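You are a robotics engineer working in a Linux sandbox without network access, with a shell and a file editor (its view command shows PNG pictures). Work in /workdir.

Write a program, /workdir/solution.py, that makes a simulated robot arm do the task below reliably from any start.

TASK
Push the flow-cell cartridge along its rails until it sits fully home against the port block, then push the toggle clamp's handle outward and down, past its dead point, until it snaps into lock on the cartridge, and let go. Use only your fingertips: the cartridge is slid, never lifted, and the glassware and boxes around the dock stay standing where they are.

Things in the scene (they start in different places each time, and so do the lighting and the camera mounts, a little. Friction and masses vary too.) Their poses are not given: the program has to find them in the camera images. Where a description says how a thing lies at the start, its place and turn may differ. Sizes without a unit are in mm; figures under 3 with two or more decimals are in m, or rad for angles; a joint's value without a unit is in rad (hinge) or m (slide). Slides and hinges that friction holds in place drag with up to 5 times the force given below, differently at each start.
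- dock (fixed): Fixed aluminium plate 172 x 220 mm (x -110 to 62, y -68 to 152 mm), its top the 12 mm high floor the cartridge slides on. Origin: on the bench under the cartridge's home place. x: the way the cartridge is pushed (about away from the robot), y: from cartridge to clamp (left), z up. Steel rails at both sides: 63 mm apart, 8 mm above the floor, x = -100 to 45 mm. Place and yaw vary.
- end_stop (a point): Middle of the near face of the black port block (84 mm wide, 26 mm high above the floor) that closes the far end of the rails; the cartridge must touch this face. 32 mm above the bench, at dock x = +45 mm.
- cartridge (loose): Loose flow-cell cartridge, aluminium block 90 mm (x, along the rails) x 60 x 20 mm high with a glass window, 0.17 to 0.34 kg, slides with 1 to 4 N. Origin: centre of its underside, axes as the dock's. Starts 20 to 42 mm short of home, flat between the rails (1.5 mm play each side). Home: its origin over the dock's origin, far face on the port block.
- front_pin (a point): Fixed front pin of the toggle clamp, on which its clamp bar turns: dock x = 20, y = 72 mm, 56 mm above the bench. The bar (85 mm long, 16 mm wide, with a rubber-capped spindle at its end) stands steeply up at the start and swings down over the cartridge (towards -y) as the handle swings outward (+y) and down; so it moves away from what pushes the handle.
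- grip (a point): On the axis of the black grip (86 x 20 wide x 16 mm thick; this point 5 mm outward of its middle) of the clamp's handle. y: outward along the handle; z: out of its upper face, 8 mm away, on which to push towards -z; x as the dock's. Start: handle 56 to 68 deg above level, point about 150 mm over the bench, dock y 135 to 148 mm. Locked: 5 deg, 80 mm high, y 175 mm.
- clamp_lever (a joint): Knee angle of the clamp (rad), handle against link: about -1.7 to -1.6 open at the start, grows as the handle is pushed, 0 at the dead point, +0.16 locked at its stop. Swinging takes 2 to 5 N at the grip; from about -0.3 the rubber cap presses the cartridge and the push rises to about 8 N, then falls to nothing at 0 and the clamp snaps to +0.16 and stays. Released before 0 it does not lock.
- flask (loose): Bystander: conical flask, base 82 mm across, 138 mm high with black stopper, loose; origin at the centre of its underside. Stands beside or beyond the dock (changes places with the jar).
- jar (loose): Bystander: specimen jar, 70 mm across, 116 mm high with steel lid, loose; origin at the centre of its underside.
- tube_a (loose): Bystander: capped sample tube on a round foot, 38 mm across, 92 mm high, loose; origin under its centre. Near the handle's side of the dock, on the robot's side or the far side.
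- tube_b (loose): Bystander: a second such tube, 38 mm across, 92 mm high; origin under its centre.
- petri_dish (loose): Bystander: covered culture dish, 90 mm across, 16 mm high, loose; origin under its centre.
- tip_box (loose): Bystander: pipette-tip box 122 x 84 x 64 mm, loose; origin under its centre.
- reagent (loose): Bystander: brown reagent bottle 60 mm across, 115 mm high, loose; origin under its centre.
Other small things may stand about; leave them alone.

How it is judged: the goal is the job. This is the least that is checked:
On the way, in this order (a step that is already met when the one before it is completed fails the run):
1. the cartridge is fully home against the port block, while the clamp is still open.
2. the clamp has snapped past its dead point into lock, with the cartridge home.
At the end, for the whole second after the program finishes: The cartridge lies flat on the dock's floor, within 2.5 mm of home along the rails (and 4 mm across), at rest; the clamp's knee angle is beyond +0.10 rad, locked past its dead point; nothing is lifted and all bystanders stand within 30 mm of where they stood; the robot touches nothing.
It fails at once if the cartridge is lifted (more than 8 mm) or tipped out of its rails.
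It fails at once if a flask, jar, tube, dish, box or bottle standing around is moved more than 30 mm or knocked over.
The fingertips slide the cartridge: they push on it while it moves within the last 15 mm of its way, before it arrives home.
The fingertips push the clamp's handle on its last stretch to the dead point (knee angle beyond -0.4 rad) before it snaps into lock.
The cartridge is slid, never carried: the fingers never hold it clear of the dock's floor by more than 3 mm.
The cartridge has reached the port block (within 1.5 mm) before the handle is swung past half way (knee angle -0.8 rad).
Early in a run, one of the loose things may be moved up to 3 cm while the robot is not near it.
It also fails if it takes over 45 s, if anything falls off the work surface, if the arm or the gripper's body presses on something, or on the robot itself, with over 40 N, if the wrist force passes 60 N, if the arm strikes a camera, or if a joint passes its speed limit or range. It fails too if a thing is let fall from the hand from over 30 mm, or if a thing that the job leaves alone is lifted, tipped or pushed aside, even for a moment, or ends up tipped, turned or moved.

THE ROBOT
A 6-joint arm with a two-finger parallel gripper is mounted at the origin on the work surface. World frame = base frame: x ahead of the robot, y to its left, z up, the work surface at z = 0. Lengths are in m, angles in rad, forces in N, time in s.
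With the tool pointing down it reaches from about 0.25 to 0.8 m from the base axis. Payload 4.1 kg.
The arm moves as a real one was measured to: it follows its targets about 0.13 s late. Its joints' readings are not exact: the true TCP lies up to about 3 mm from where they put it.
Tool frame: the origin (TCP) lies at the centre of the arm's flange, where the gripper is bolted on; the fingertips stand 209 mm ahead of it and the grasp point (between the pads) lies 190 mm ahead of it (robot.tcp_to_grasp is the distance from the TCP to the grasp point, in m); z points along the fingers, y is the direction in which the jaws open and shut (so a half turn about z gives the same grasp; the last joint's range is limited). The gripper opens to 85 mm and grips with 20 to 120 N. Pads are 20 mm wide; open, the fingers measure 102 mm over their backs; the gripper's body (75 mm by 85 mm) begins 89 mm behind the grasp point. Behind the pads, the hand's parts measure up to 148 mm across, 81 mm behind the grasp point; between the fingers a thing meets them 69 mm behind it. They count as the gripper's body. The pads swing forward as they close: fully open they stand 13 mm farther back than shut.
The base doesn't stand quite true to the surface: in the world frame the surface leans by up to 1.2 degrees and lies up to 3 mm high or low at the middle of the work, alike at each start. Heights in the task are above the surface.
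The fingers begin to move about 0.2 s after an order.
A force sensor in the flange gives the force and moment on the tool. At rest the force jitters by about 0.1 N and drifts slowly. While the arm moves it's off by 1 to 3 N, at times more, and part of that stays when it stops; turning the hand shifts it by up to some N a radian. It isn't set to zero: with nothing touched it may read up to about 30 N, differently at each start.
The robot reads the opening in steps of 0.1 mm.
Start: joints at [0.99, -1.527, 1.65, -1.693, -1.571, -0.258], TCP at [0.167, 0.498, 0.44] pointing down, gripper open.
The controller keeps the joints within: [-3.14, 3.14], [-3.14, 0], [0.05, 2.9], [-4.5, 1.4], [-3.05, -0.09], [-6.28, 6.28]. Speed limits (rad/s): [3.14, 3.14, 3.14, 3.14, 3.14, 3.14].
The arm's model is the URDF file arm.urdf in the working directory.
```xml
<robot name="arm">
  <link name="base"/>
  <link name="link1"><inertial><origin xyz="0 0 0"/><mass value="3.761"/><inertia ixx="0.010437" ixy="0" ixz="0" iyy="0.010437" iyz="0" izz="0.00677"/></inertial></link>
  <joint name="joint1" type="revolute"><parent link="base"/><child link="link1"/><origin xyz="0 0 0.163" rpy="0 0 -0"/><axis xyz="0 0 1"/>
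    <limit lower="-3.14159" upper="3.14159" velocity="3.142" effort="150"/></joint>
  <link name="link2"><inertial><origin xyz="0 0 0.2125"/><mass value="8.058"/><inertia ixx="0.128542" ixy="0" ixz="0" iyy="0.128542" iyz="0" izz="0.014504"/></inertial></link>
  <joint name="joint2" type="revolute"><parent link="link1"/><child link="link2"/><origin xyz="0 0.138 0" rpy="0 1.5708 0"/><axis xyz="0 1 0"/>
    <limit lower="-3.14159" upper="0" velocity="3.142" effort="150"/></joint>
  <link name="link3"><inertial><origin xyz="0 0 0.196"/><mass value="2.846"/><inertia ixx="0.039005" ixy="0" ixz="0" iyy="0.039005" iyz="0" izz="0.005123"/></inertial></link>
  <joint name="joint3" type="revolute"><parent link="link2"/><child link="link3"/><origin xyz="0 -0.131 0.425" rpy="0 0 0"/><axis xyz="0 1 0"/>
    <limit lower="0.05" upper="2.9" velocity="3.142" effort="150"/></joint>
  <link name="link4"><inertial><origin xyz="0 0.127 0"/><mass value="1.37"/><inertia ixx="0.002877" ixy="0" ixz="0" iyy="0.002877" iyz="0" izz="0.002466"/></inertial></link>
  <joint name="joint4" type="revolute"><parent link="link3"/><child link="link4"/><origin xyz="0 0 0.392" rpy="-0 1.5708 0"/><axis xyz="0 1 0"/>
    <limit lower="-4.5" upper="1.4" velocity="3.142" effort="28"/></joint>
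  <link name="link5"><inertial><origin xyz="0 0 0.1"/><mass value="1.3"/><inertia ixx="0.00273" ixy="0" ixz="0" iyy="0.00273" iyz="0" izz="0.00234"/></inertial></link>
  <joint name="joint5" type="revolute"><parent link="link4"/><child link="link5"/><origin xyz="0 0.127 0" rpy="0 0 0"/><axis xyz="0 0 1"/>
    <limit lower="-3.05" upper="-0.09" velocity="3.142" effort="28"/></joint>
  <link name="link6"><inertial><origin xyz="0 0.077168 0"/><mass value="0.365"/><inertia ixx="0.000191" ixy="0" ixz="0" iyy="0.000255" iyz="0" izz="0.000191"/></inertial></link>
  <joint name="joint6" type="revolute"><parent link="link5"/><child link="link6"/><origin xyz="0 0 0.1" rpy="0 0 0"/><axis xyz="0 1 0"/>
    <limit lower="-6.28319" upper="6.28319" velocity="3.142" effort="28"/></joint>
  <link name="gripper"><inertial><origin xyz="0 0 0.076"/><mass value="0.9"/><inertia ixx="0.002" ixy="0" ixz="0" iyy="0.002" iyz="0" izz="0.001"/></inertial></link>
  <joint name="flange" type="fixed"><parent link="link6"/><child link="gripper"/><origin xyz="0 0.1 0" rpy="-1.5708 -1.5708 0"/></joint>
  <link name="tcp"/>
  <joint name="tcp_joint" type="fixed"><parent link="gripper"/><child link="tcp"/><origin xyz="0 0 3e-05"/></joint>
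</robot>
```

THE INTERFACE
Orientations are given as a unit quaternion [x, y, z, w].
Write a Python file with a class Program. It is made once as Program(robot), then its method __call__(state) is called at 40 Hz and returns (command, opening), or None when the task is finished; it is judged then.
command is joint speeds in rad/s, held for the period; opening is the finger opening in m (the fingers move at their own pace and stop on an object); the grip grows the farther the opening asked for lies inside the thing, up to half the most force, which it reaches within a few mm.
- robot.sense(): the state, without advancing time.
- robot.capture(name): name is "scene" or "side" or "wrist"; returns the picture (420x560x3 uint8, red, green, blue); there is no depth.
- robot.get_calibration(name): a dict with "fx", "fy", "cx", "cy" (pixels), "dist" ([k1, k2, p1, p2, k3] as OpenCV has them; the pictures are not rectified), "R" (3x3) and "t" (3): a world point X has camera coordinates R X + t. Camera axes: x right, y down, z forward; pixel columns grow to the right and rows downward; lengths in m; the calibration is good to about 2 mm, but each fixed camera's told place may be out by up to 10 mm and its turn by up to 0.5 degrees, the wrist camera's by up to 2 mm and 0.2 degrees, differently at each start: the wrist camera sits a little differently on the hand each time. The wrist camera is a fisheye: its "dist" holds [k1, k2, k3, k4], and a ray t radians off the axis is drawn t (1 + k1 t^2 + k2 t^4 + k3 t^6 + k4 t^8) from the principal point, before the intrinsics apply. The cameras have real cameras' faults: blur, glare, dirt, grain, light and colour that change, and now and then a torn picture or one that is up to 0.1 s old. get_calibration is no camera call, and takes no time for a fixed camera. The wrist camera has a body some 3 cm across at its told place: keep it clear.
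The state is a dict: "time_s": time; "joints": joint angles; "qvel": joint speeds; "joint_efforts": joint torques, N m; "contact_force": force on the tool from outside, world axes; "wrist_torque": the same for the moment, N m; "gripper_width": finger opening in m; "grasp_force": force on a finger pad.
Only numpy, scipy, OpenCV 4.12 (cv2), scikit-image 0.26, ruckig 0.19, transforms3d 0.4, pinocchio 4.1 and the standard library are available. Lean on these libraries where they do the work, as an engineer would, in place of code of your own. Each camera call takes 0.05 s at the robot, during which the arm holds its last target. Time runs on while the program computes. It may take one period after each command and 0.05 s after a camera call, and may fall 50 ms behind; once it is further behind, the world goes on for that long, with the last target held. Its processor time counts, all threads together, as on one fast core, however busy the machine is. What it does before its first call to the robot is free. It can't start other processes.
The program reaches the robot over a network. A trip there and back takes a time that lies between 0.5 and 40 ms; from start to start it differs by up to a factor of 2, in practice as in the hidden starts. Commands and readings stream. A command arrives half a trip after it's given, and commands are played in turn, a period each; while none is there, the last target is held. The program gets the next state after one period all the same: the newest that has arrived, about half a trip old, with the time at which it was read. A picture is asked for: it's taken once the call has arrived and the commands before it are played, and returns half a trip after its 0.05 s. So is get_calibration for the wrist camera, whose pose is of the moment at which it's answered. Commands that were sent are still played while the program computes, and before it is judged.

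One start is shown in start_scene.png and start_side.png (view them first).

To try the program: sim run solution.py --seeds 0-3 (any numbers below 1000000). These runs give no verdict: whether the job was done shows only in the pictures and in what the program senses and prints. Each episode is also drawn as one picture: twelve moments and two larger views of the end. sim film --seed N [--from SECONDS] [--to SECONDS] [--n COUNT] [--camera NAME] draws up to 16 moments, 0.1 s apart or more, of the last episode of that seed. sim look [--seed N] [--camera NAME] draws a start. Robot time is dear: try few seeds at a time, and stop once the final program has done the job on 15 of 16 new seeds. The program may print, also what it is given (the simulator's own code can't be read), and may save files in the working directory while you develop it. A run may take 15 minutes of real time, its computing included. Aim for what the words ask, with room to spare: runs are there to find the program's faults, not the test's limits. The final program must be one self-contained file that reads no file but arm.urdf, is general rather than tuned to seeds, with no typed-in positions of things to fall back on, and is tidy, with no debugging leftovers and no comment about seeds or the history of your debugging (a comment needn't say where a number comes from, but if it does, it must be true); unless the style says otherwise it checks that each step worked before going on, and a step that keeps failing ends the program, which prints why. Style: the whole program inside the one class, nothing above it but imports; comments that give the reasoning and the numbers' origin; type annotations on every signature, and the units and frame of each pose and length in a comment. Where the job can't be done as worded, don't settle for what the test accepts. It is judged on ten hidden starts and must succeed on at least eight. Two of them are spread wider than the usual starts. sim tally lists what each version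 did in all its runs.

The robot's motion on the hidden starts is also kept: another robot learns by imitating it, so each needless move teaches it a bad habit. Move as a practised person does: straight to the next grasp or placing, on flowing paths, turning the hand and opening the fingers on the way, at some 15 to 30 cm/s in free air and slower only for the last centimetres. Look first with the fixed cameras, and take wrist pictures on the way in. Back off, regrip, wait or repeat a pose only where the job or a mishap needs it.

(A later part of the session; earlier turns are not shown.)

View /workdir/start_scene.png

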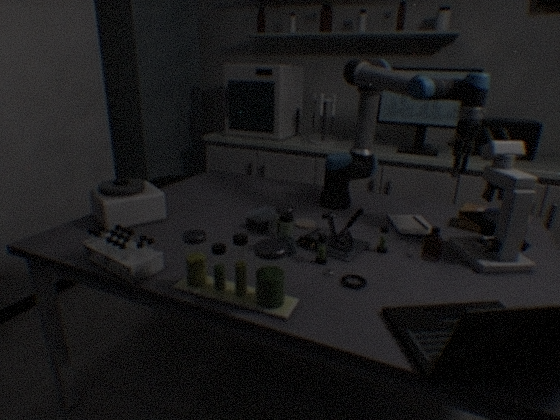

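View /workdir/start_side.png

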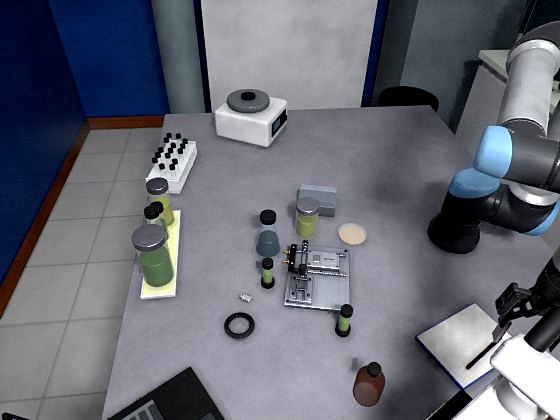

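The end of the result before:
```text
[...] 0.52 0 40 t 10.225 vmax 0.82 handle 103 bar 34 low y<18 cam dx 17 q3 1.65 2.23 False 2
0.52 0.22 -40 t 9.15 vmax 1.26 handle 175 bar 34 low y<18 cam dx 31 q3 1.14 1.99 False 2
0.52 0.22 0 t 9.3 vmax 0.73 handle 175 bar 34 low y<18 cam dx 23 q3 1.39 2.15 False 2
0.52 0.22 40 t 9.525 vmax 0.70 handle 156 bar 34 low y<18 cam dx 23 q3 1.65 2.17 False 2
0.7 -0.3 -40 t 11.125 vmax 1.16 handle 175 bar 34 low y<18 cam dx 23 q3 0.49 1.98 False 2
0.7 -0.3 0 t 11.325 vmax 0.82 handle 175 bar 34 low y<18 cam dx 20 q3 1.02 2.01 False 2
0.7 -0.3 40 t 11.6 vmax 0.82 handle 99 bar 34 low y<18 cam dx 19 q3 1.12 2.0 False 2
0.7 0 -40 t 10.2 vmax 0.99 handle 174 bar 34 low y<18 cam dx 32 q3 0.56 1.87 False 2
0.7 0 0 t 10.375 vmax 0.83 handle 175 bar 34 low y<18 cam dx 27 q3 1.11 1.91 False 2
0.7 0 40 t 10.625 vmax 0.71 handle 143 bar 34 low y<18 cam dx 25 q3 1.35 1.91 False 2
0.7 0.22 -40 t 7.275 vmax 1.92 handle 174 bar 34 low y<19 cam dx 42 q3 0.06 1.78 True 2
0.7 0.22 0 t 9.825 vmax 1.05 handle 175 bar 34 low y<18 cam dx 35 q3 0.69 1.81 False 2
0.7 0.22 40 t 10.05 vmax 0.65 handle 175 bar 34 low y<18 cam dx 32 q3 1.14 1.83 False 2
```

```bash
cd /workdir; f=$(sim film --seed 4 --from 0.3 --to 1.1 --n 8 --camera wrist | awk '{print $2}'); cp $f /tmp/a.png;  f=$(sim film --seed 4 --from 0.3 --to 1.1 --n 8 --camera side | awk '{print $2}'); python3 -c "
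import cv2,numpy as np;cv2.imwrite('/tmp/z.png',cv2.resize(np.vstack([cv2.imread('/tmp/a.png'),cv2.imread('$f')]),None,fx=1.5,fy=1.5))"
```

View /tmp/z.png

```bash
cd /workdir; cat solution.py; awk 'length>100' solution.py
```

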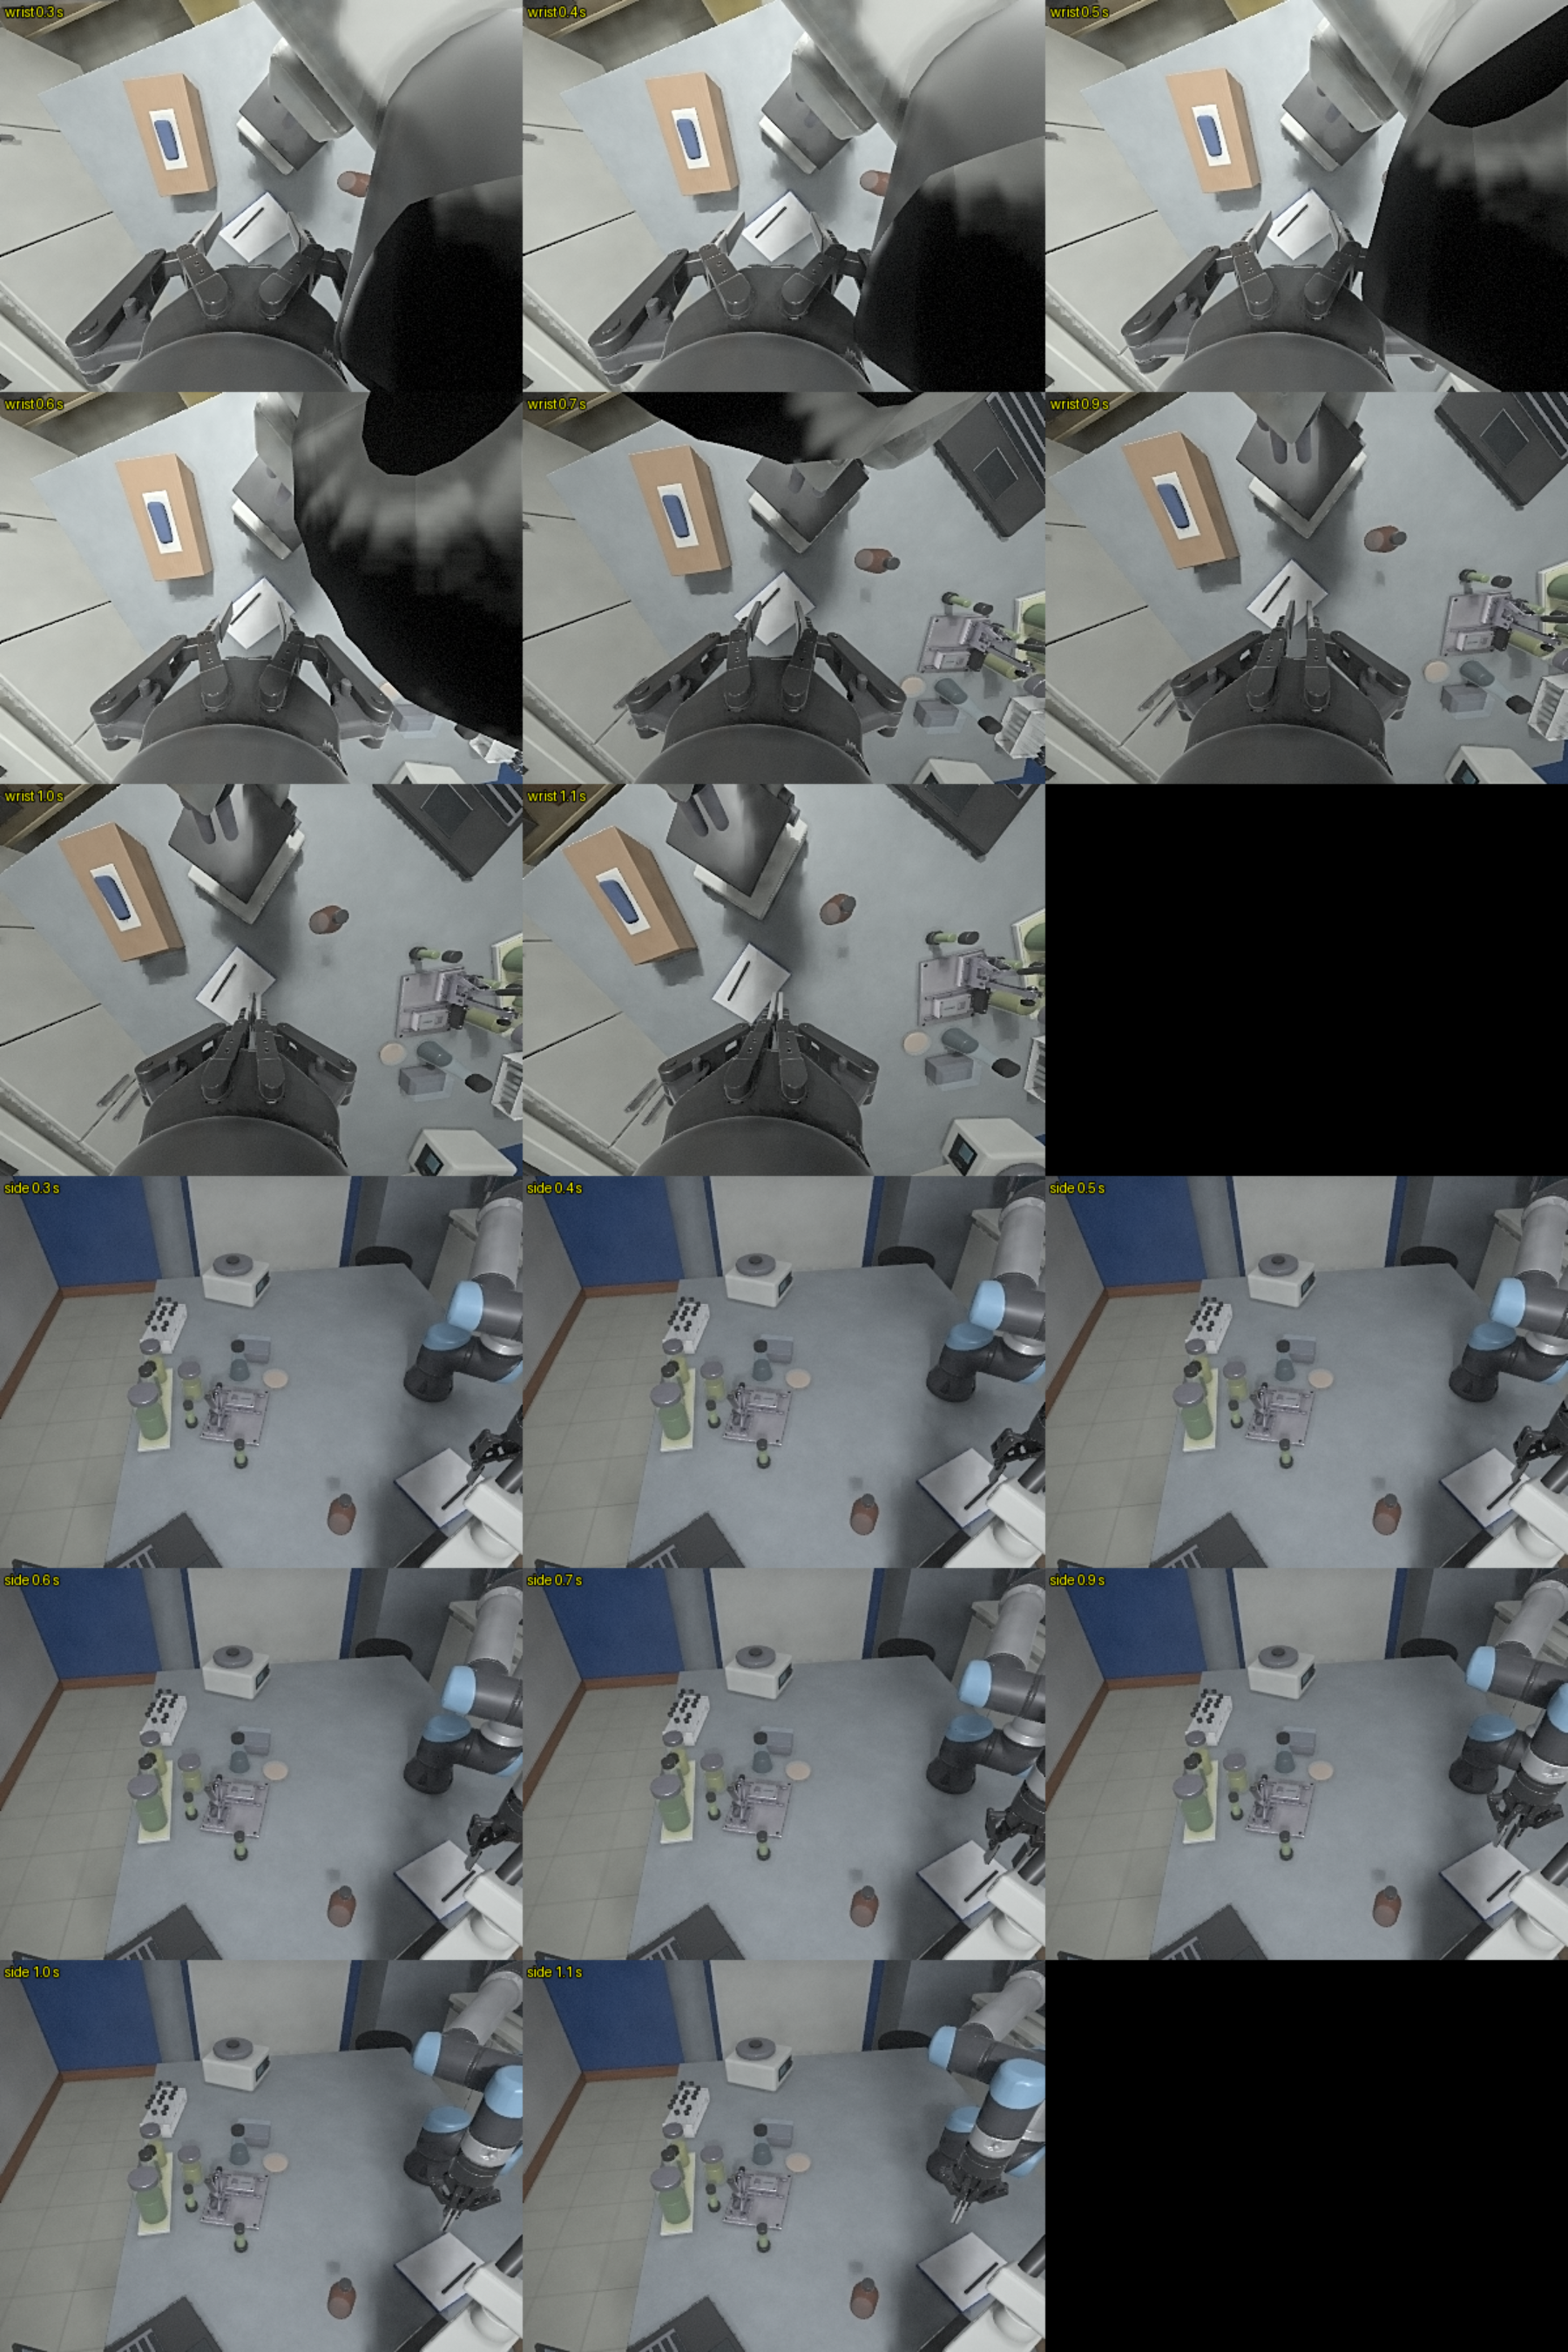

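```text
from collections import deque
from typing import Any, Callable, Generator, Iterator, Optional

import cv2
import numpy as np
import pinocchio as pin
from scipy.interpolate import BSpline
from scipy.optimize import least_squares


class Program:
    """Slides the cartridge home and locks the toggle clamp, both with the shut fingertips.

    The side camera finds the dock roughly; wrist pictures on the way in fix it, and the
    cartridge on it, by their screw heads. Each push ends when its hard stop is felt. The
    cartridge's seat is then checked by sight, the clamp's lock by the height of its stop.

    Lengths are in m, angles in rad, forces in N, times in s. A pose is a pin.SE3. "Dock frame"
    is the task's: origin on the bench under the cartridge's home, x along the push, y towards
    the clamp, z up. "The tip" is the middle of the shut fingertips' end.
    """

    class Failure(Exception):
        """A step that cannot be completed; its text says why."""

    DT = 0.025  # s, control period

    # Screw heads, dock frame (m), triangulated from wrist pictures: plate, rails, clamp's foot.
    DOCK_SCREWS = 1e-3 * np.array(
        [(x, y, 14.0) for x, y in ((-100, -58), (-100, 142), (52, -58))]
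        + [(x, y, 20.5) for x in (-80, -30, 20) for y in (-36.8, 36.8)]
        + [(-1, y, 30.0) for y in (76, 129)])
    # The same on the cartridge when it is home, dock frame (m).
    CARTRIDGE_SCREWS = 1e-3 * np.array([(x, y, 32.2) for x in (-39, 39) for y in (-23.8, 23.8)])
    VIEW_HEIGHT = 0.020  # m over the bench: pictures are redrawn on the plane of the rails' top

    TIP = np.array([0.0, 0.0, 0.209])  # m, tool frame
    HALF_PAD = 0.010  # m, the tip's half size along tool x
    HALF_BLADE = 0.007  # m, along tool y with the fingers shut, measured in a wrist picture
    REAR_FACE = -0.045  # m, dock x of the cartridge's near face at home
    # The tip's line behind the cartridge, dock y and z (m): midway between the floor (12 mm) and
    # the cartridge's top (32 mm), and a little away from the jar or flask beside the dock.
    PUSH_Y, PUSH_Z = 0.004, 0.021
    CLAMP_X = 0.020  # m, dock x of the handle
    # Handle angle (degrees) and the grip point's dock y, z (mm). The ends are the task's figures;
    # the rest is from a four-bar linkage fitted to those and to the pins seen in a wrist picture.
    SWING = np.array([(68, 134, 154), (56, 148, 148), (42, 160, 136), (28, 168, 118),
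                      (16, 172, 98), (5, 175, 80)], float)

    TRAVEL = 0.28  # m/s in free air
    CREEP = 0.012  # m/s onto a hard stop: the lagging arm presses on briefly after it is felt
    ACCELERATION = 0.6  # m/s^2, along the path and in its bends
    TRIES = 3

    def __init__(self, robot: Any) -> None:
        cv2.setNumThreads(1)  # all threads' time is charged, so more would gain nothing
        # The solver's first use is slow; here it costs nothing, later it would stall the arm.
        least_squares(np.sin, np.ones(6), loss="soft_l1", x_scale="jac")
        self.robot = robot
        self.model = pin.buildModelFromUrdf("arm.urdf")
        self.data = self.model.createData()
        self.tcp = self.model.getFrameId("tcp")
        self.state = robot.sense()
        self.forces = deque(maxlen=8)  # N, world frame, the latest readings

        # What the arm has been told so far: joints (rad), and the tip's world place (m),
        # velocity (m/s) and heading (rad, tool x about world z; the tool points down).
        self.joints = np.array(self.state["joints"], float)
        tool = self.tool_pose(self.joints)
        self.tip = tool.act(self.TIP)
        self.velocity = np.zeros(3)
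        self.heading = self.yaw_of(tool)

        self.lens = robot.get_calibration("wrist")
        self.mount = tool.actInv(pin.SE3(self.lens["R"], self.lens["t"]).inverse())  # tool frame
        self.dock = pin.SE3.Identity()  # world pose, once it has been seen
        self.cartridge_x = 0.0  # m, dock frame, once it has been seen
        self.commands = self.job()

    def __call__(self, state: dict) -> Optional[tuple[np.ndarray, float]]:
        self.state = state
        self.forces.append(np.asarray(state["contact_force"]))
        try:
            command = next(self.commands, None)
        except self.Failure as failure:
            print(f"Stopped: {failure}")
            return None
        return None if command is None else (command, 0.0)  # the fingers shut on the way in

    # ------------------------------------------------------------------ the job

    def job(self) -> Iterator[np.ndarray]:
        """The whole task, as one joint speed command (rad/s) for each period."""
        self.find_dock()
        yield from self.approach()
        yield from self.seat_cartridge()
        yield from self.lock_clamp()

    def find_dock(self) -> None:
        """Place the dock roughly with the side camera (the scene camera's view is blocked)."""
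        lens = self.robot.get_calibration("side")
        # In sample pictures docks scored 0.33 to 0.55 and the best clutter mostly under 0.25.
        # A match in between gets further pictures; the wrist camera must confirm it anyway.
        best = 0.0
        for _ in range(self.TRIES):
            pose, score = self.search_bench(self.robot.capture("side"), lens)
            if score > best:
                self.dock, best = pose, score
            if best > 0.3:
                break
        if best < 0.25:
            raise self.Failure("the side camera does not show the dock")

    def approach(self) -> Iterator[np.ndarray]:
        """Swing in and sink behind the cartridge, taking two wrist pictures on the way."""
        # The hand starts with its camera beside a microscope, so it first draws away along -y.
        # It stays above the handle (190 mm) and the glassware until it is over the rails' end.
        yield from self.glide([(self.tip + (0, -0.14, 0), self.TRAVEL),
                               (self.at(-0.125, self.PUSH_Y, 0.26), self.TRAVEL),
                               (self.at(-0.110, self.PUSH_Y, 0.14), 0.15)])
        if not self.look():
            yield from self.look_at_rest()
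        first = self.at(0, 0, 0)
        yield from self.glide([(self.at(self.behind(), self.PUSH_Y, 0.095), 0.15),
                               (self.at(self.behind(), self.PUSH_Y, 0.065), 0.09)])
        # An old or torn picture misplaces the dock by the hand's travel; two then disagree.
        if not self.look() or np.linalg.norm(self.at(0, 0, 0) - first) > 0.005:
            yield from self.look_at_rest()

    def behind(self) -> float:
        """Dock x (m) at which the tip comes down, 12 mm clear of the cartridge."""
        return min(self.cartridge_x, 0.0) + self.REAR_FACE - self.HALF_PAD - 0.012

    def seat_cartridge(self) -> Iterator[np.ndarray]:
        """Push until the port block is felt, and see that the cartridge is home."""
        home = self.REAR_FACE - self.HALF_PAD  # the tip's dock x when it is
        y, z = self.PUSH_Y, self.PUSH_Z
        for attempt in range(self.TRIES):
            x = self.behind()
            path = [(self.at(x, y, z + 0.022), 0.10), (self.at(x, y, z), 0.06)]
            path += [(self.at(on, y, z), 0.05) for on in np.linspace(x, home - 0.009, 5)[1:]]
            path += [(self.at(home + on, y, z), self.CREEP) for on in (-0.006, -0.003, 0.008)]
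            # 6 N stands clear of the sensor's 1 to 3 N error; a further try presses harder.
            felt = yield from self.press(path, (1, 0, 0), zone=home - 0.006,
                                         rise=6 + 4 * attempt, limit=25)
            short = home - self.tip_in_dock()[0]
            yield from self.ease_off((-0.001, 0, 0))

            # The screws give the gap to some tenths of a mm, the joints only to about 3 mm.
            for _ in range(self.TRIES):
                seen = self.observe()
                if seen is not None:
                    break
            if seen is None:
                seated = felt and abs(short) < 0.003
                print(f"Cartridge not seen; the tip stopped {1e3 * short:.1f} mm short of home")
            else:
                seated = seen[1] > -0.001
                print(f"Cartridge seen {-1e3 * seen[1]:.1f} mm short of home")
            if seated:
                return
            x = self.tip_in_dock()[0] - 0.012
            yield from self.glide([(self.at(x, y, z), 0.08), (self.at(x, y, 0.08), 0.15)],
                                  halt=True)
            yield from self.look_at_rest()
        raise self.Failure("the cartridge does not go home against the port block")

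    def lock_clamp(self) -> Iterator[np.ndarray]:
        """Rise to the handle, sweep it down to its stop, and let go."""
        # The tip's leading edge rides on the grip's upper face (8 mm off its axis), 15 mm outward
        # of the grip point: good leverage, and still 23 mm from the grip's end. Dock y, z (m).
        angle = np.radians(self.SWING[:, 0])
        outward, upward = np.c_[np.cos(angle), np.sin(angle)], np.c_[-np.sin(angle), np.cos(angle)]
        arc = 1e-3 * (self.SWING[:, 1:] + 15 * outward + 8 * upward) - (self.HALF_BLADE, 0)
        (open_y, open_z), (locked_y, locked_z) = arc[0], arc[-1]

        # Back off first, so as not to lift the cartridge by friction, then rise beside the clamp
        # and cross over its bar (145 mm high) to come at the handle from the inside.
        x = self.tip_in_dock()[0] - 0.012
        path = [(self.at(x, self.PUSH_Y, self.PUSH_Z), 0.08),
                (self.at(x, self.PUSH_Y, 0.06), 0.22),
                (self.at(x, 0.025, open_z + 0.005), self.TRAVEL),
                (self.at(self.CLAMP_X, open_y - 0.06, open_z + 0.005), 0.2)]
        for attempt in range(self.TRIES):
            path += [(self.at(self.CLAMP_X, open_y - 0.030, open_z + 0.003), 0.12),
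                     (self.at(self.CLAMP_X, open_y - 0.012, open_z + 0.002), 0.06)]
            yield from self.glide(path)

            path = [(self.at(self.CLAMP_X, *point), speed)
                    for point, speed in zip(arc[:-1], (0.06, 0.06, 0.08, 0.08, 0.06))]
            # The last stretch runs on past the expected stop, and farther on each further try.
            ending = ((-0.002, 0.011, 0.03), (-0.001, 0.005, self.CREEP), (0, 0, self.CREEP),
                      (0, -0.009 - 0.004 * attempt, self.CREEP))
            path += [(self.at(self.CLAMP_X, locked_y + dy, locked_z + dz), speed)
                     for dy, dz, speed in ending]
            # By the linkage the dead point lies 7 mm above the stop and the rubber's peak higher
            # still, so a force that rises below that height can only be the stop. The limit
            # allows for a stiff hinge (5 x 5 N) plus the tip's friction.
            felt = yield from self.press(path, (0, 0, -1), zone=-locked_z - 0.007,
                                         rise=5, limit=42)
            short = self.tip_in_dock()[2] - locked_z
            print(f"Handle: {'stop' if felt else 'no stop'} felt, "
                  f"{1e3 * short:.1f} mm above the locked height")
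            yield from self.ease_off((0, 0, 0.001))
            if felt:
                yield from self.rise(0.05)
                return
            # The handle may stand anywhere now, so go round above its whole swing.
            path = [(self.at(self.CLAMP_X, locked_y - 0.05, open_z + 0.03), 0.15),
                    (self.at(self.CLAMP_X, open_y - 0.06, open_z + 0.03), 0.15)]
        yield from self.rise(0.05)
        raise self.Failure("the clamp's handle does not reach its stop")

    # ------------------------------------------------------------------ moving and feeling

    def tool_pose(self, joints: np.ndarray) -> pin.SE3:
        """The TCP's world pose for the joint angles (rad)."""
        pin.framesForwardKinematics(self.model, self.data, joints)
        return self.data.oMf[self.tcp].copy()

    @staticmethod
    def yaw_of(pose: pin.SE3) -> float:
        """Direction (rad) of the pose's x axis about its parent's z."""
        return float(np.arctan2(pose.rotation[1, 0], pose.rotation[0, 0]))

    def at(self, x: float, y: float, z: float) -> np.ndarray:
        """The world place (m) of a dock frame point (m)."""
        return self.dock.act(np.array([x, y, z], float))

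    def tip_in_dock(self) -> np.ndarray:
        """Where the joints' readings put the tip, dock frame (m)."""
        return self.dock.actInv(self.tool_pose(self.state["joints"]).act(self.TIP))

    def step(self, tip: np.ndarray, heading: float) -> np.ndarray:
        """Joint speeds (rad/s) that take the target to a world place (m) and heading (rad)."""
        rotation = pin.rpy.rpyToMatrix(np.pi, 0.0, heading)
        joints = self.joints
        for _ in range(3):
            tool = self.tool_pose(joints)
            error = np.r_[tip - rotation @ self.TIP - tool.translation,
                          pin.log3(rotation @ tool.rotation.T)]
            jacobian = pin.computeFrameJacobian(self.model, self.data, joints, self.tcp,
                                                pin.LOCAL_WORLD_ALIGNED)
            joints = joints + np.linalg.solve(jacobian, error)
        speeds = (joints - self.joints) / self.DT
        if (np.any(np.abs(speeds) > 0.8 * self.model.velocityLimit)
                or np.any(joints < self.model.lowerPositionLimit)
                or np.any(joints > self.model.upperPositionLimit)):
            raise self.Failure("the path leads out of the arm's reach")
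        self.velocity = (tip - self.tip) / self.DT
        self.joints, self.tip, self.heading = joints, tip, heading
        return speeds

    def glide(self, path: list[tuple[np.ndarray, float]],
              halt: bool = False) -> Iterator[np.ndarray]:
        """Lead the tip along a B-spline, turning the hand square to the dock on the way.

        `path` holds control points (world, m), each with its speed (m/s). The curve takes over
        the tip's present motion and ends in the last point: at its speed, or at rest if `halt`.
        """
        speed = float(np.linalg.norm(self.velocity))
        lead = [(self.tip, path[0][1])]
        if speed > 0:
            ahead = min(0.15 * speed, np.linalg.norm(path[0][0] - self.tip) / 2)
            lead.append((self.tip + self.velocity * ahead / speed, path[0][1]))
        controls = np.array([np.r_[point, v] for point, v in lead + path])
        degree = min(3, len(controls) - 1)
        knots = np.pad(np.linspace(0, 1, len(controls) - degree + 1), degree, "edge")
        spline = BSpline(knots, controls, degree)
        samples = np.linspace(0, 1, 600)
        curve = spline(samples)
        run = np.r_[0, np.cumsum(np.linalg.norm(np.diff(curve[:, :3], axis=0), axis=1))]

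        # Slow down for bends, and early enough for whatever is slower further on.
        tangent, bend = spline(samples, 1)[:, :3], spline(samples, 2)[:, :3]
        radius = (np.linalg.norm(tangent, axis=1) ** 3
                  / (np.linalg.norm(np.cross(tangent, bend), axis=1) + 1e-12))
        squared = np.minimum(curve[:, 3] ** 2, self.ACCELERATION * radius)
        if halt:
            squared[-1] = 0.0
        braking = 2 * self.ACCELERATION * run
        allowed = np.sqrt(np.minimum.accumulate((squared + braking)[::-1])[::-1] - braking)

        start, turn = self.heading, self.yaw_of(self.dock) - self.heading
        done = 0.0
        while True:
            speed = min(speed + self.ACCELERATION * self.DT,
                        max(np.interp(done + speed * self.DT / 2, run, allowed), self.CREEP))
            done += speed * self.DT
            if done > run[-1]:
                return
            share = done / run[-1]
            yield self.step(spline(np.interp(done, run, samples))[:3],
                            start + turn * share ** 2 * (3 - 2 * share))

    def rise(self, height: float) -> Iterator[np.ndarray]:
        """Move the tip straight up by `height` (m) and stop."""
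        yield from self.glide([(self.tip + (0, 0, height), self.TRAVEL)], halt=True)

    def press(self, path: list[tuple[np.ndarray, float]], direction: tuple[int, int, int],
              zone: float, rise: float, limit: float) -> Generator[np.ndarray, None, bool]:
        """Glide along `path` until a hard stop is felt; says whether it was.

        The stop is expected once the tip is beyond `zone` (m) along `direction` (dock frame).
        There the push must rise by `rise` (N) over its least value, whatever drag and sensor
        offset there may be. Anywhere, a force over `limit` (N) breaks the move off.
        """
        offset = np.mean(self.forces, axis=0)  # nothing is touched yet
        axis = self.dock.rotation @ np.array(direction, float)
        least = np.inf
        for command in self.glide(path):
            yield command
            force = self.forces[-1] - offset
            if self.tip_in_dock() @ direction > zone:
                least = min(least, -force @ axis)
                if -force @ axis > least + rise:
                    return True
            if np.linalg.norm(force) > limit:
                break
        return False

    def ease_off(self, back: tuple[float, float, float]) -> Iterator[np.ndarray]:
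        """Take the load off: put the target `back` (m, dock frame) from where the tip really is."""
        yield self.step(self.at(*(self.tip_in_dock() + back)), self.heading)
        self.velocity = np.zeros(3)

    # ------------------------------------------------------------------ seeing

    def observe(self) -> Optional[tuple[pin.SE3, float]]:
        """Take a wrist picture: the dock's world pose and the cartridge's dock x (m), if seen."""
        before = self.robot.sense()
        picture = self.robot.capture("wrist")
        after = self.robot.sense()
        # The shutter opens as the call's 0.05 s begin, while the arm is still catching up.
        share = max(0.0, 1 - 0.05 / max(after["time_s"] - before["time_s"], 0.05))
        joints = before["joints"] + share * (after["joints"] - before["joints"])
        return self.fit_dock(picture, self.tool_pose(joints) * self.mount, self.dock)

    def look(self) -> bool:
        """Update the dock and the cartridge from a wrist picture; says whether that worked."""
        seen = self.observe()
        if seen is not None:
            self.dock, self.cartridge_x = seen
        return seen is not None

    def look_at_rest(self) -> Iterator[np.ndarray]:
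        """Let the arm settle, so that a picture's age cannot matter, and look again."""
        for attempt in range(self.TRIES):
            if attempt:
                yield from self.rise(0.04)  # from there glare and dirt fall on other places
            for _ in range(10):
                yield self.step(self.tip, self.heading)
            if self.look():
                return
        raise self.Failure("the wrist camera does not show the dock and the cartridge")

    @staticmethod
    def level_pose(x: float, y: float, yaw: float) -> pin.SE3:
        """The pose shifted by x, y (m) and turned by yaw (rad) about z."""
        return pin.SE3(pin.rpy.rpyToMatrix(0.0, 0.0, yaw), np.array([x, y, 0.0]))

    @staticmethod
    def placed(pose: pin.SE3, points: np.ndarray) -> np.ndarray:
        """Points (n x 3, m) of the pose's own frame, in its parent frame."""
        return points @ pose.rotation.T + pose.translation

    def top_view(self, picture: np.ndarray, lens: dict, camera: pin.SE3, corner: np.ndarray,
                 size: tuple[int, int], pitch: float) -> np.ndarray:
        """Log brightness on the plane z = VIEW_HEIGHT of the frame that `camera` is given in.

        Columns run along x and rows along y from `corner` (m), `pitch` m apart. The logarithm
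        turns contrasts into ratios, which do not depend on the strength of the light.
        """
        origin = np.r_[corner, self.VIEW_HEIGHT] - camera.translation
        to_ray = camera.rotation.T @ np.c_[(pitch, 0, 0), (0, pitch, 0), origin]
        intrinsics = np.array([[lens["fx"], 0, lens["cx"]], [0, lens["fy"], lens["cy"]], [0, 0, 1]])
        model = cv2.fisheye if len(lens["dist"]) == 4 else cv2
        maps = model.initUndistortRectifyMap(intrinsics, np.asarray(lens["dist"], float),
                                             np.linalg.inv(to_ray), np.eye(3), size, cv2.CV_32FC1)
        grey = cv2.cvtColor(picture, cv2.COLOR_RGB2GRAY).astype(np.float32)
        return cv2.remap(np.log(grey + 10), *maps, cv2.INTER_LINEAR,
                         borderMode=cv2.BORDER_REPLICATE)

    def cast(self, points: np.ndarray, eye: np.ndarray) -> np.ndarray:
        """Where points (n x 3, m) appear in the top view's plane (n x 2, m), seen from `eye`."""
        rays = points - eye
        return eye[:2] + rays[:, :2] * (self.VIEW_HEIGHT - eye[2]) / rays[:, 2:]

    @staticmethod
    def votes(image: np.ndarray, cells: np.ndarray, size: tuple[int, int]) -> np.ndarray:
        """Sum of the image over the cells (n x 2, column and row), for every shift up to `size`."""
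        total = np.zeros(size[::-1], np.float32)
        for column, row in np.rint(cells).astype(int):
            total += image[row:row + size[1], column:column + size[0]]
        return total

    def search_bench(self, picture: np.ndarray, lens: dict) -> tuple[pin.SE3, float]:
        """The dock's rough world pose from a fixed camera, and the score (0 to 1) of the match.

        The metal's brightness changes with every light, so only the edges' directions are matched.
        """
        # Straight edges in the dock frame (mm): start, end, height.
        along = [(-110, 62, y, 12) for y in (-68, 152)]
        along += [(-100, 45, y, 20) for y in (-41, 32, 41)]
        along += [(-65, 5, y, 32) for y in (-30, 30)] + [(-10, 50, 146, 22)]
        across = [(-68, 152, -110, 12), (45, 152, 62, 12), (56, 146, -10, 22)]
        across += [(-42, 42, x, 38) for x in (45, 61)]
        along = 1e-3 * np.array([(s, y, z) for a, b, y, z in along for s in range(a + 5, b, 10)])
        across = 1e-3 * np.array([(x, s, z) for a, b, x, z in across for s in range(a + 4, b, 7)])

        # The dock's origin is sought wherever the arm could work on it; world frame (m).
        low, high, pitch, border = np.array([0.25, -0.45]), np.array([0.85, 0.45]), 0.003, 0.21
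        shifts = tuple(np.rint((high - low) / pitch).astype(int))
        size = tuple(np.rint((high - low + 2 * border) / pitch).astype(int))
        camera = pin.SE3(lens["R"], lens["t"]).inverse()
        view = cv2.GaussianBlur(self.top_view(picture, lens, camera, low - border, size, pitch),
                                (0, 0), 0.7)
        slope = (cv2.Sobel(view, cv2.CV_32F, 1, 0) + 1j * cv2.Sobel(view, cv2.CV_32F, 0, 1)) / 8
        # Squaring doubles the angle, so dark-to-light and light-to-dark agree; the divisor
        # gives all edges that stand clear of the grain the same weight.
        floor = 3 * float(np.median(np.abs(slope)))
        field = slope ** 2 / (np.abs(slope) ** 2 + floor ** 2)
        cosine, sine = (cv2.GaussianBlur(part.astype(np.float32), (0, 0), 0.7)
                        for part in (field.real, field.imag))

        eye = camera.translation - np.r_[(low + high) / 2, 0]  # parallax as at the area's middle
        best, pose = -np.inf, pin.SE3.Identity()
        for yaw in np.radians(np.arange(-48, 49, 3)):  # the push is about away from the robot
            turn = self.level_pose(0, 0, yaw)
            crosswise = cv2.addWeighted(cosine, np.cos(2 * yaw), sine, np.sin(2 * yaw), 0)
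            cells = [(self.cast(self.placed(turn, e), eye) + border) / pitch
                     for e in (across, along)]
            # The weaker direction counts, so that a bundle of parallel lines cannot win.
            score = np.minimum(self.votes(crosswise, cells[0], shifts) / len(across),
                               -self.votes(crosswise, cells[1], shifts) / len(along))
            _, top, _, cell = cv2.minMaxLoc(score)
            if top > best:
                best, pose = top, self.level_pose(*(low + pitch * np.array(cell)), yaw)
        return pose, best

    def fit_dock(self, picture: np.ndarray, camera: pin.SE3,
                 guess: pin.SE3) -> Optional[tuple[pin.SE3, float]]:
        """Fit the screw heads in a wrist picture, within 40 mm and 10 degrees of `guess`.

        `camera` and `guess` are world poses. Returns the dock's world pose and the cartridge's
        dock x (m), or None if either is not recognised.
        """
        pitch, reach = 0.001, 0.04
        corner, size = np.array([-0.19, -0.15]), (340, 390)
        local = guess.actInv(camera)
        eye = local.translation
        view = cv2.GaussianBlur(self.top_view(picture, self.lens, local, corner, size, pitch),
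                                (0, 0), 2.2)
        # The Hessian's lesser eigenvalue is large on dark spots but not along dark lines.
        xx, yy, xy = (cv2.Sobel(view, cv2.CV_32F, *order) for order in ((2, 0), (0, 2), (1, 1)))
        spots = np.maximum((xx + yy) / 2 - np.hypot((xx - yy) / 2, xy), 0)
        spots = cv2.GaussianBlur(spots, (0, 0), 1.0)
        faint = 0.02  # screw heads measured 0.03 to 0.18
        ballot = cv2.dilate(spots / (spots + 2 * faint), np.ones((3, 3), np.uint8))

        def expected(pose: pin.SE3, screws: np.ndarray) -> np.ndarray:
            """Cells of the view in which the screws show if `pose` corrects the guess."""
            return (self.cast(self.placed(pose, screws), eye) - corner) / pitch

        def nearest(cells: np.ndarray, radius: int) -> tuple[np.ndarray, np.ndarray]:
            """The centre of the spot near each cell, and whether there is one."""
            centres, seen = cells.copy(), np.zeros(len(cells), bool)
            for i, cell in enumerate(np.rint(cells).astype(int)):
                window = cv2.getRectSubPix(spots, (2 * radius + 1,) * 2, cell.astype(float))
                _, top, _, peak = cv2.minMaxLoc(window)
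                seen[i] = top > faint and 0 < min(peak) and max(peak) < 2 * radius
                if seen[i]:
                    peak = cell + peak - radius
                    core = cv2.getRectSubPix(spots, (7, 7), peak.astype(float))
                    mass = cv2.moments(np.maximum(core - top / 2, 0))
                    centres[i] = peak - 3 + np.array([mass["m10"], mass["m01"]]) / mass["m00"]
            return centres, seen

        def corrected(change: np.ndarray) -> pin.SE3:
            """Shift (m) and rotation vector (rad) as a pose in the guess's frame."""
            return pin.SE3(pin.exp3(change[3:]), change[:3])

        span = round(reach / pitch)
        best, change = -np.inf, np.zeros(6)
        for height in (-0.012, 0.0, 0.012):  # an old picture shows the dock at another distance
            for yaw in np.radians(np.arange(-10, 11)):
                trial = np.array([0, 0, height, 0, 0, yaw])
                cells = expected(corrected(trial), self.DOCK_SCREWS) - span
                _, top, _, cell = cv2.minMaxLoc(self.votes(ballot, cells, (2 * span + 1,) * 2))
                if top > best:
                    trial[:2] = pitch * (np.array(cell) - span)
                    best, change = top, trial

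        def misfit(change: np.ndarray, screws: np.ndarray, centres: np.ndarray) -> np.ndarray:
            """Errors in cells, and a pull towards level: one picture shows a lean poorly."""
            pose = corrected(change)
            lean = (guess * pose).rotation[:2, 2]
            return np.r_[(expected(pose, screws) - centres).ravel(), lean / 0.02]

        for radius in (5, 3):
            centres, seen = nearest(expected(corrected(change), self.DOCK_SCREWS), radius)
            if seen.sum() < 6:
                return None
            change = least_squares(misfit, change, args=(self.DOCK_SCREWS[seen], centres[seen]),
                                   loss="soft_l1", f_scale=0.5, x_scale="jac", max_nfev=6).x
        pose = corrected(change)
        seen &= np.linalg.norm(expected(pose, self.DOCK_SCREWS) - centres, axis=1) < 1.5
        if seen.sum() < 7:  # of 11; from close by the clamp and the hand hide some
            return None

        # The cartridge can only lie somewhere along the rails.
        slides = np.arange(-0.075, 0.004, pitch)
        tracks = [expected(pose, self.CARTRIDGE_SCREWS + (x, 0, 0)) for x in slides]
        cells = np.rint(tracks).astype(int)
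        pick = ballot[cells[..., 1], cells[..., 0]].sum(axis=1).argmax()
        centres, seen = nearest(tracks[pick], 4)
        if seen.sum() < 3:
            return None
        step = (tracks[1] - tracks[0]).mean(axis=0)  # cells per pitch of sliding
        rest = np.median((centres - tracks[pick])[seen] @ step) / (step @ step)
        return guess * pose, float(slides[pick] + pitch * rest)
```

```bash
cd /workdir; python3 - <<'E'
s=open('solution.py').read()
def rep(a,b):
    global s
    assert s.count(a)==1,a
    s=s.replace(a,b)
rep("""        # The hand starts with its camera beside a microscope, so it first draws away along -y.
        # It stays above the handle (190 mm) and the glassware until it is over the rails' end.
        yield from self.glide([(self.tip + (0, -0.14, 0), self.TRAVEL),""",
"""        # The hand starts with its camera beside a microscope's eyepiece, so the curve sets off
        # towards the base and slightly up (world frame, m). It stays above the handle (190 mm)
        # and the glassware until it is over the rails' end.
        yield from self.glide([(self.tip + (-0.07, -0.12, 0.04), self.TRAVEL),""")
rep("view is blocked","view is often blocked")
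rep("rise=6 + 4","jump=6 + 4"); rep("rise=5,","jump=5,"); rep("zone: float, rise: float","zone: float, jump: float"); rep("by `rise` (N)","by `jump` (N)"); rep("least + rise","least + jump")
rep("""            # The last stretch runs on past the expected stop, and farther on each further try.
""","""            # The last stretch, as dock y, z (m) from the locked place and speed (m/s). It runs on
            # past the expected stop, and farther on each further try.
""")
rep("        # Straight edges in the dock frame (mm): start, end, height.\n",
"""        # Straight edges of the plate, rails, cartridge, clamp's foot and port block, from the task
        # and from wrist pictures; dock frame (mm): start, end, the other coordinate, height.
""")
rep("        pitch, reach = 0.001, 0.04\n        corner, size = np.array([-0.19, -0.15]), (340, 390)\n",
"""        pitch, reach = 0.001, 0.04  # m: a cell of the view, and the search's range
        corner, size = np.array([-0.19, -0.15]), (340, 390)  # guess's frame (m); cells
""")
rep("lean / 0.02]","lean / 0.02]  # rad: 1.2 deg")
rep("        # The cartridge can only lie somewhere along the rails.\n","        # The cartridge can only lie along the rails: dock x (m), up to 42 + 30 mm short of home.\n")
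open('solution.py','w').write(s)
E
awk 'length>100' solution.py; python3 mock.py | cut -d' ' -f1-22 | awk 'NR%3==0'; sim run solution.py --seeds 1000-1003
```

```text
        """Place the dock roughly with the side camera (the scene camera's view is often blocked)."""
0.36 -0.3 40 t 11.2 vmax 1.54 handle 48 bar 34 low y<18 cam dx -14 q3 1.65 2.43 False 2
0.36 0 40 t 10.05 vmax 1.17 handle 76 bar 34 low y<18 cam dx -14 q3 1.65 2.59 False 2
0.36 0.22 40 t 9.3 vmax 0.84 handle 116 bar 34 low y<18 cam dx -12 q3 1.65 2.52 False 2
0.52 -0.3 40 t 11.375 vmax 1.09 handle 78 bar 34 low y<18 cam dx -7 q3 1.63 2.12 False 2
0.52 0 40 t 10.3 vmax 0.87 handle 118 bar 34 low y<18 cam dx -4 q3 1.65 2.23 False 2
0.52 0.22 40 t 9.625 vmax 0.72 handle 167 bar 34 low y<18 cam dx 1 q3 1.65 2.17 False 2
0.7 -0.3 40 t 11.675 vmax 0.88 handle 109 bar 34 low y<18 cam dx 1 q3 1.12 1.99 False 2
0.7 0 40 t 10.7 vmax 0.74 handle 150 bar 34 low y<18 cam dx 6 q3 1.35 1.9 False 2
0.7 0.22 40 t 10.175 vmax 0.66 handle 175 bar 34 low y<18 cam dx 16 q3 1.14 1.81 False 2
seed 1000: ran (12.12 s, 0.13 s of it while the program computed)
  peaks (forces smoothed over 0.04 s; joint_speed as a share of its limit): {'wrist_N': 16.29, 'joint_speed': 0.28}
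  printed:
    Cartridge seen -0.1 mm short of home
    Handle: stop felt, 2.1 mm above the locked height
seed 1001: ran (12.31 s, 0.13 s of it while the program computed)
  peaks (forces smoothed over 0.04 s; joint_speed as a share of its limit): {'wrist_N': 17.0, 'joint_speed': 0.32}
  printed:
    Cartridge seen -0.0 mm short of home
    Handle: stop felt, 1.4 mm above the locked height
seed 1002: ran (12.37 s, 0.15 s of it while the program computed)
  peaks (forces smoothed over 0.04 s; joint_speed as a share of its limit): {'wrist_N': 17.68, 'joint_speed': 0.27}
  printed:
    Cartridge seen 0.1 mm short of home
    Handle: stop felt, -1.8 mm above the locked height
seed 1003: ran (12.19 s, 0.23 s of it while the program computed)
  peaks (forces smoothed over 0.04 s; joint_speed as a share of its limit): {'wrist_N': 14.91, 'joint_speed': 0.33}
  printed:
    Cartridge seen 0.1 mm short of home
    Handle: stop felt, 3.0 mm above the locked height
seed 1000 drawn, picture: /workdir/pics/film_12_1000.png
seed 1001 drawn, picture: /workdir/pics/film_12_1001.png
seed 1002 drawn, picture: /workdir/pics/film_12_1002.png
seed 1003 drawn, picture: /workdir/pics/film_12_1003.png
4 run
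```

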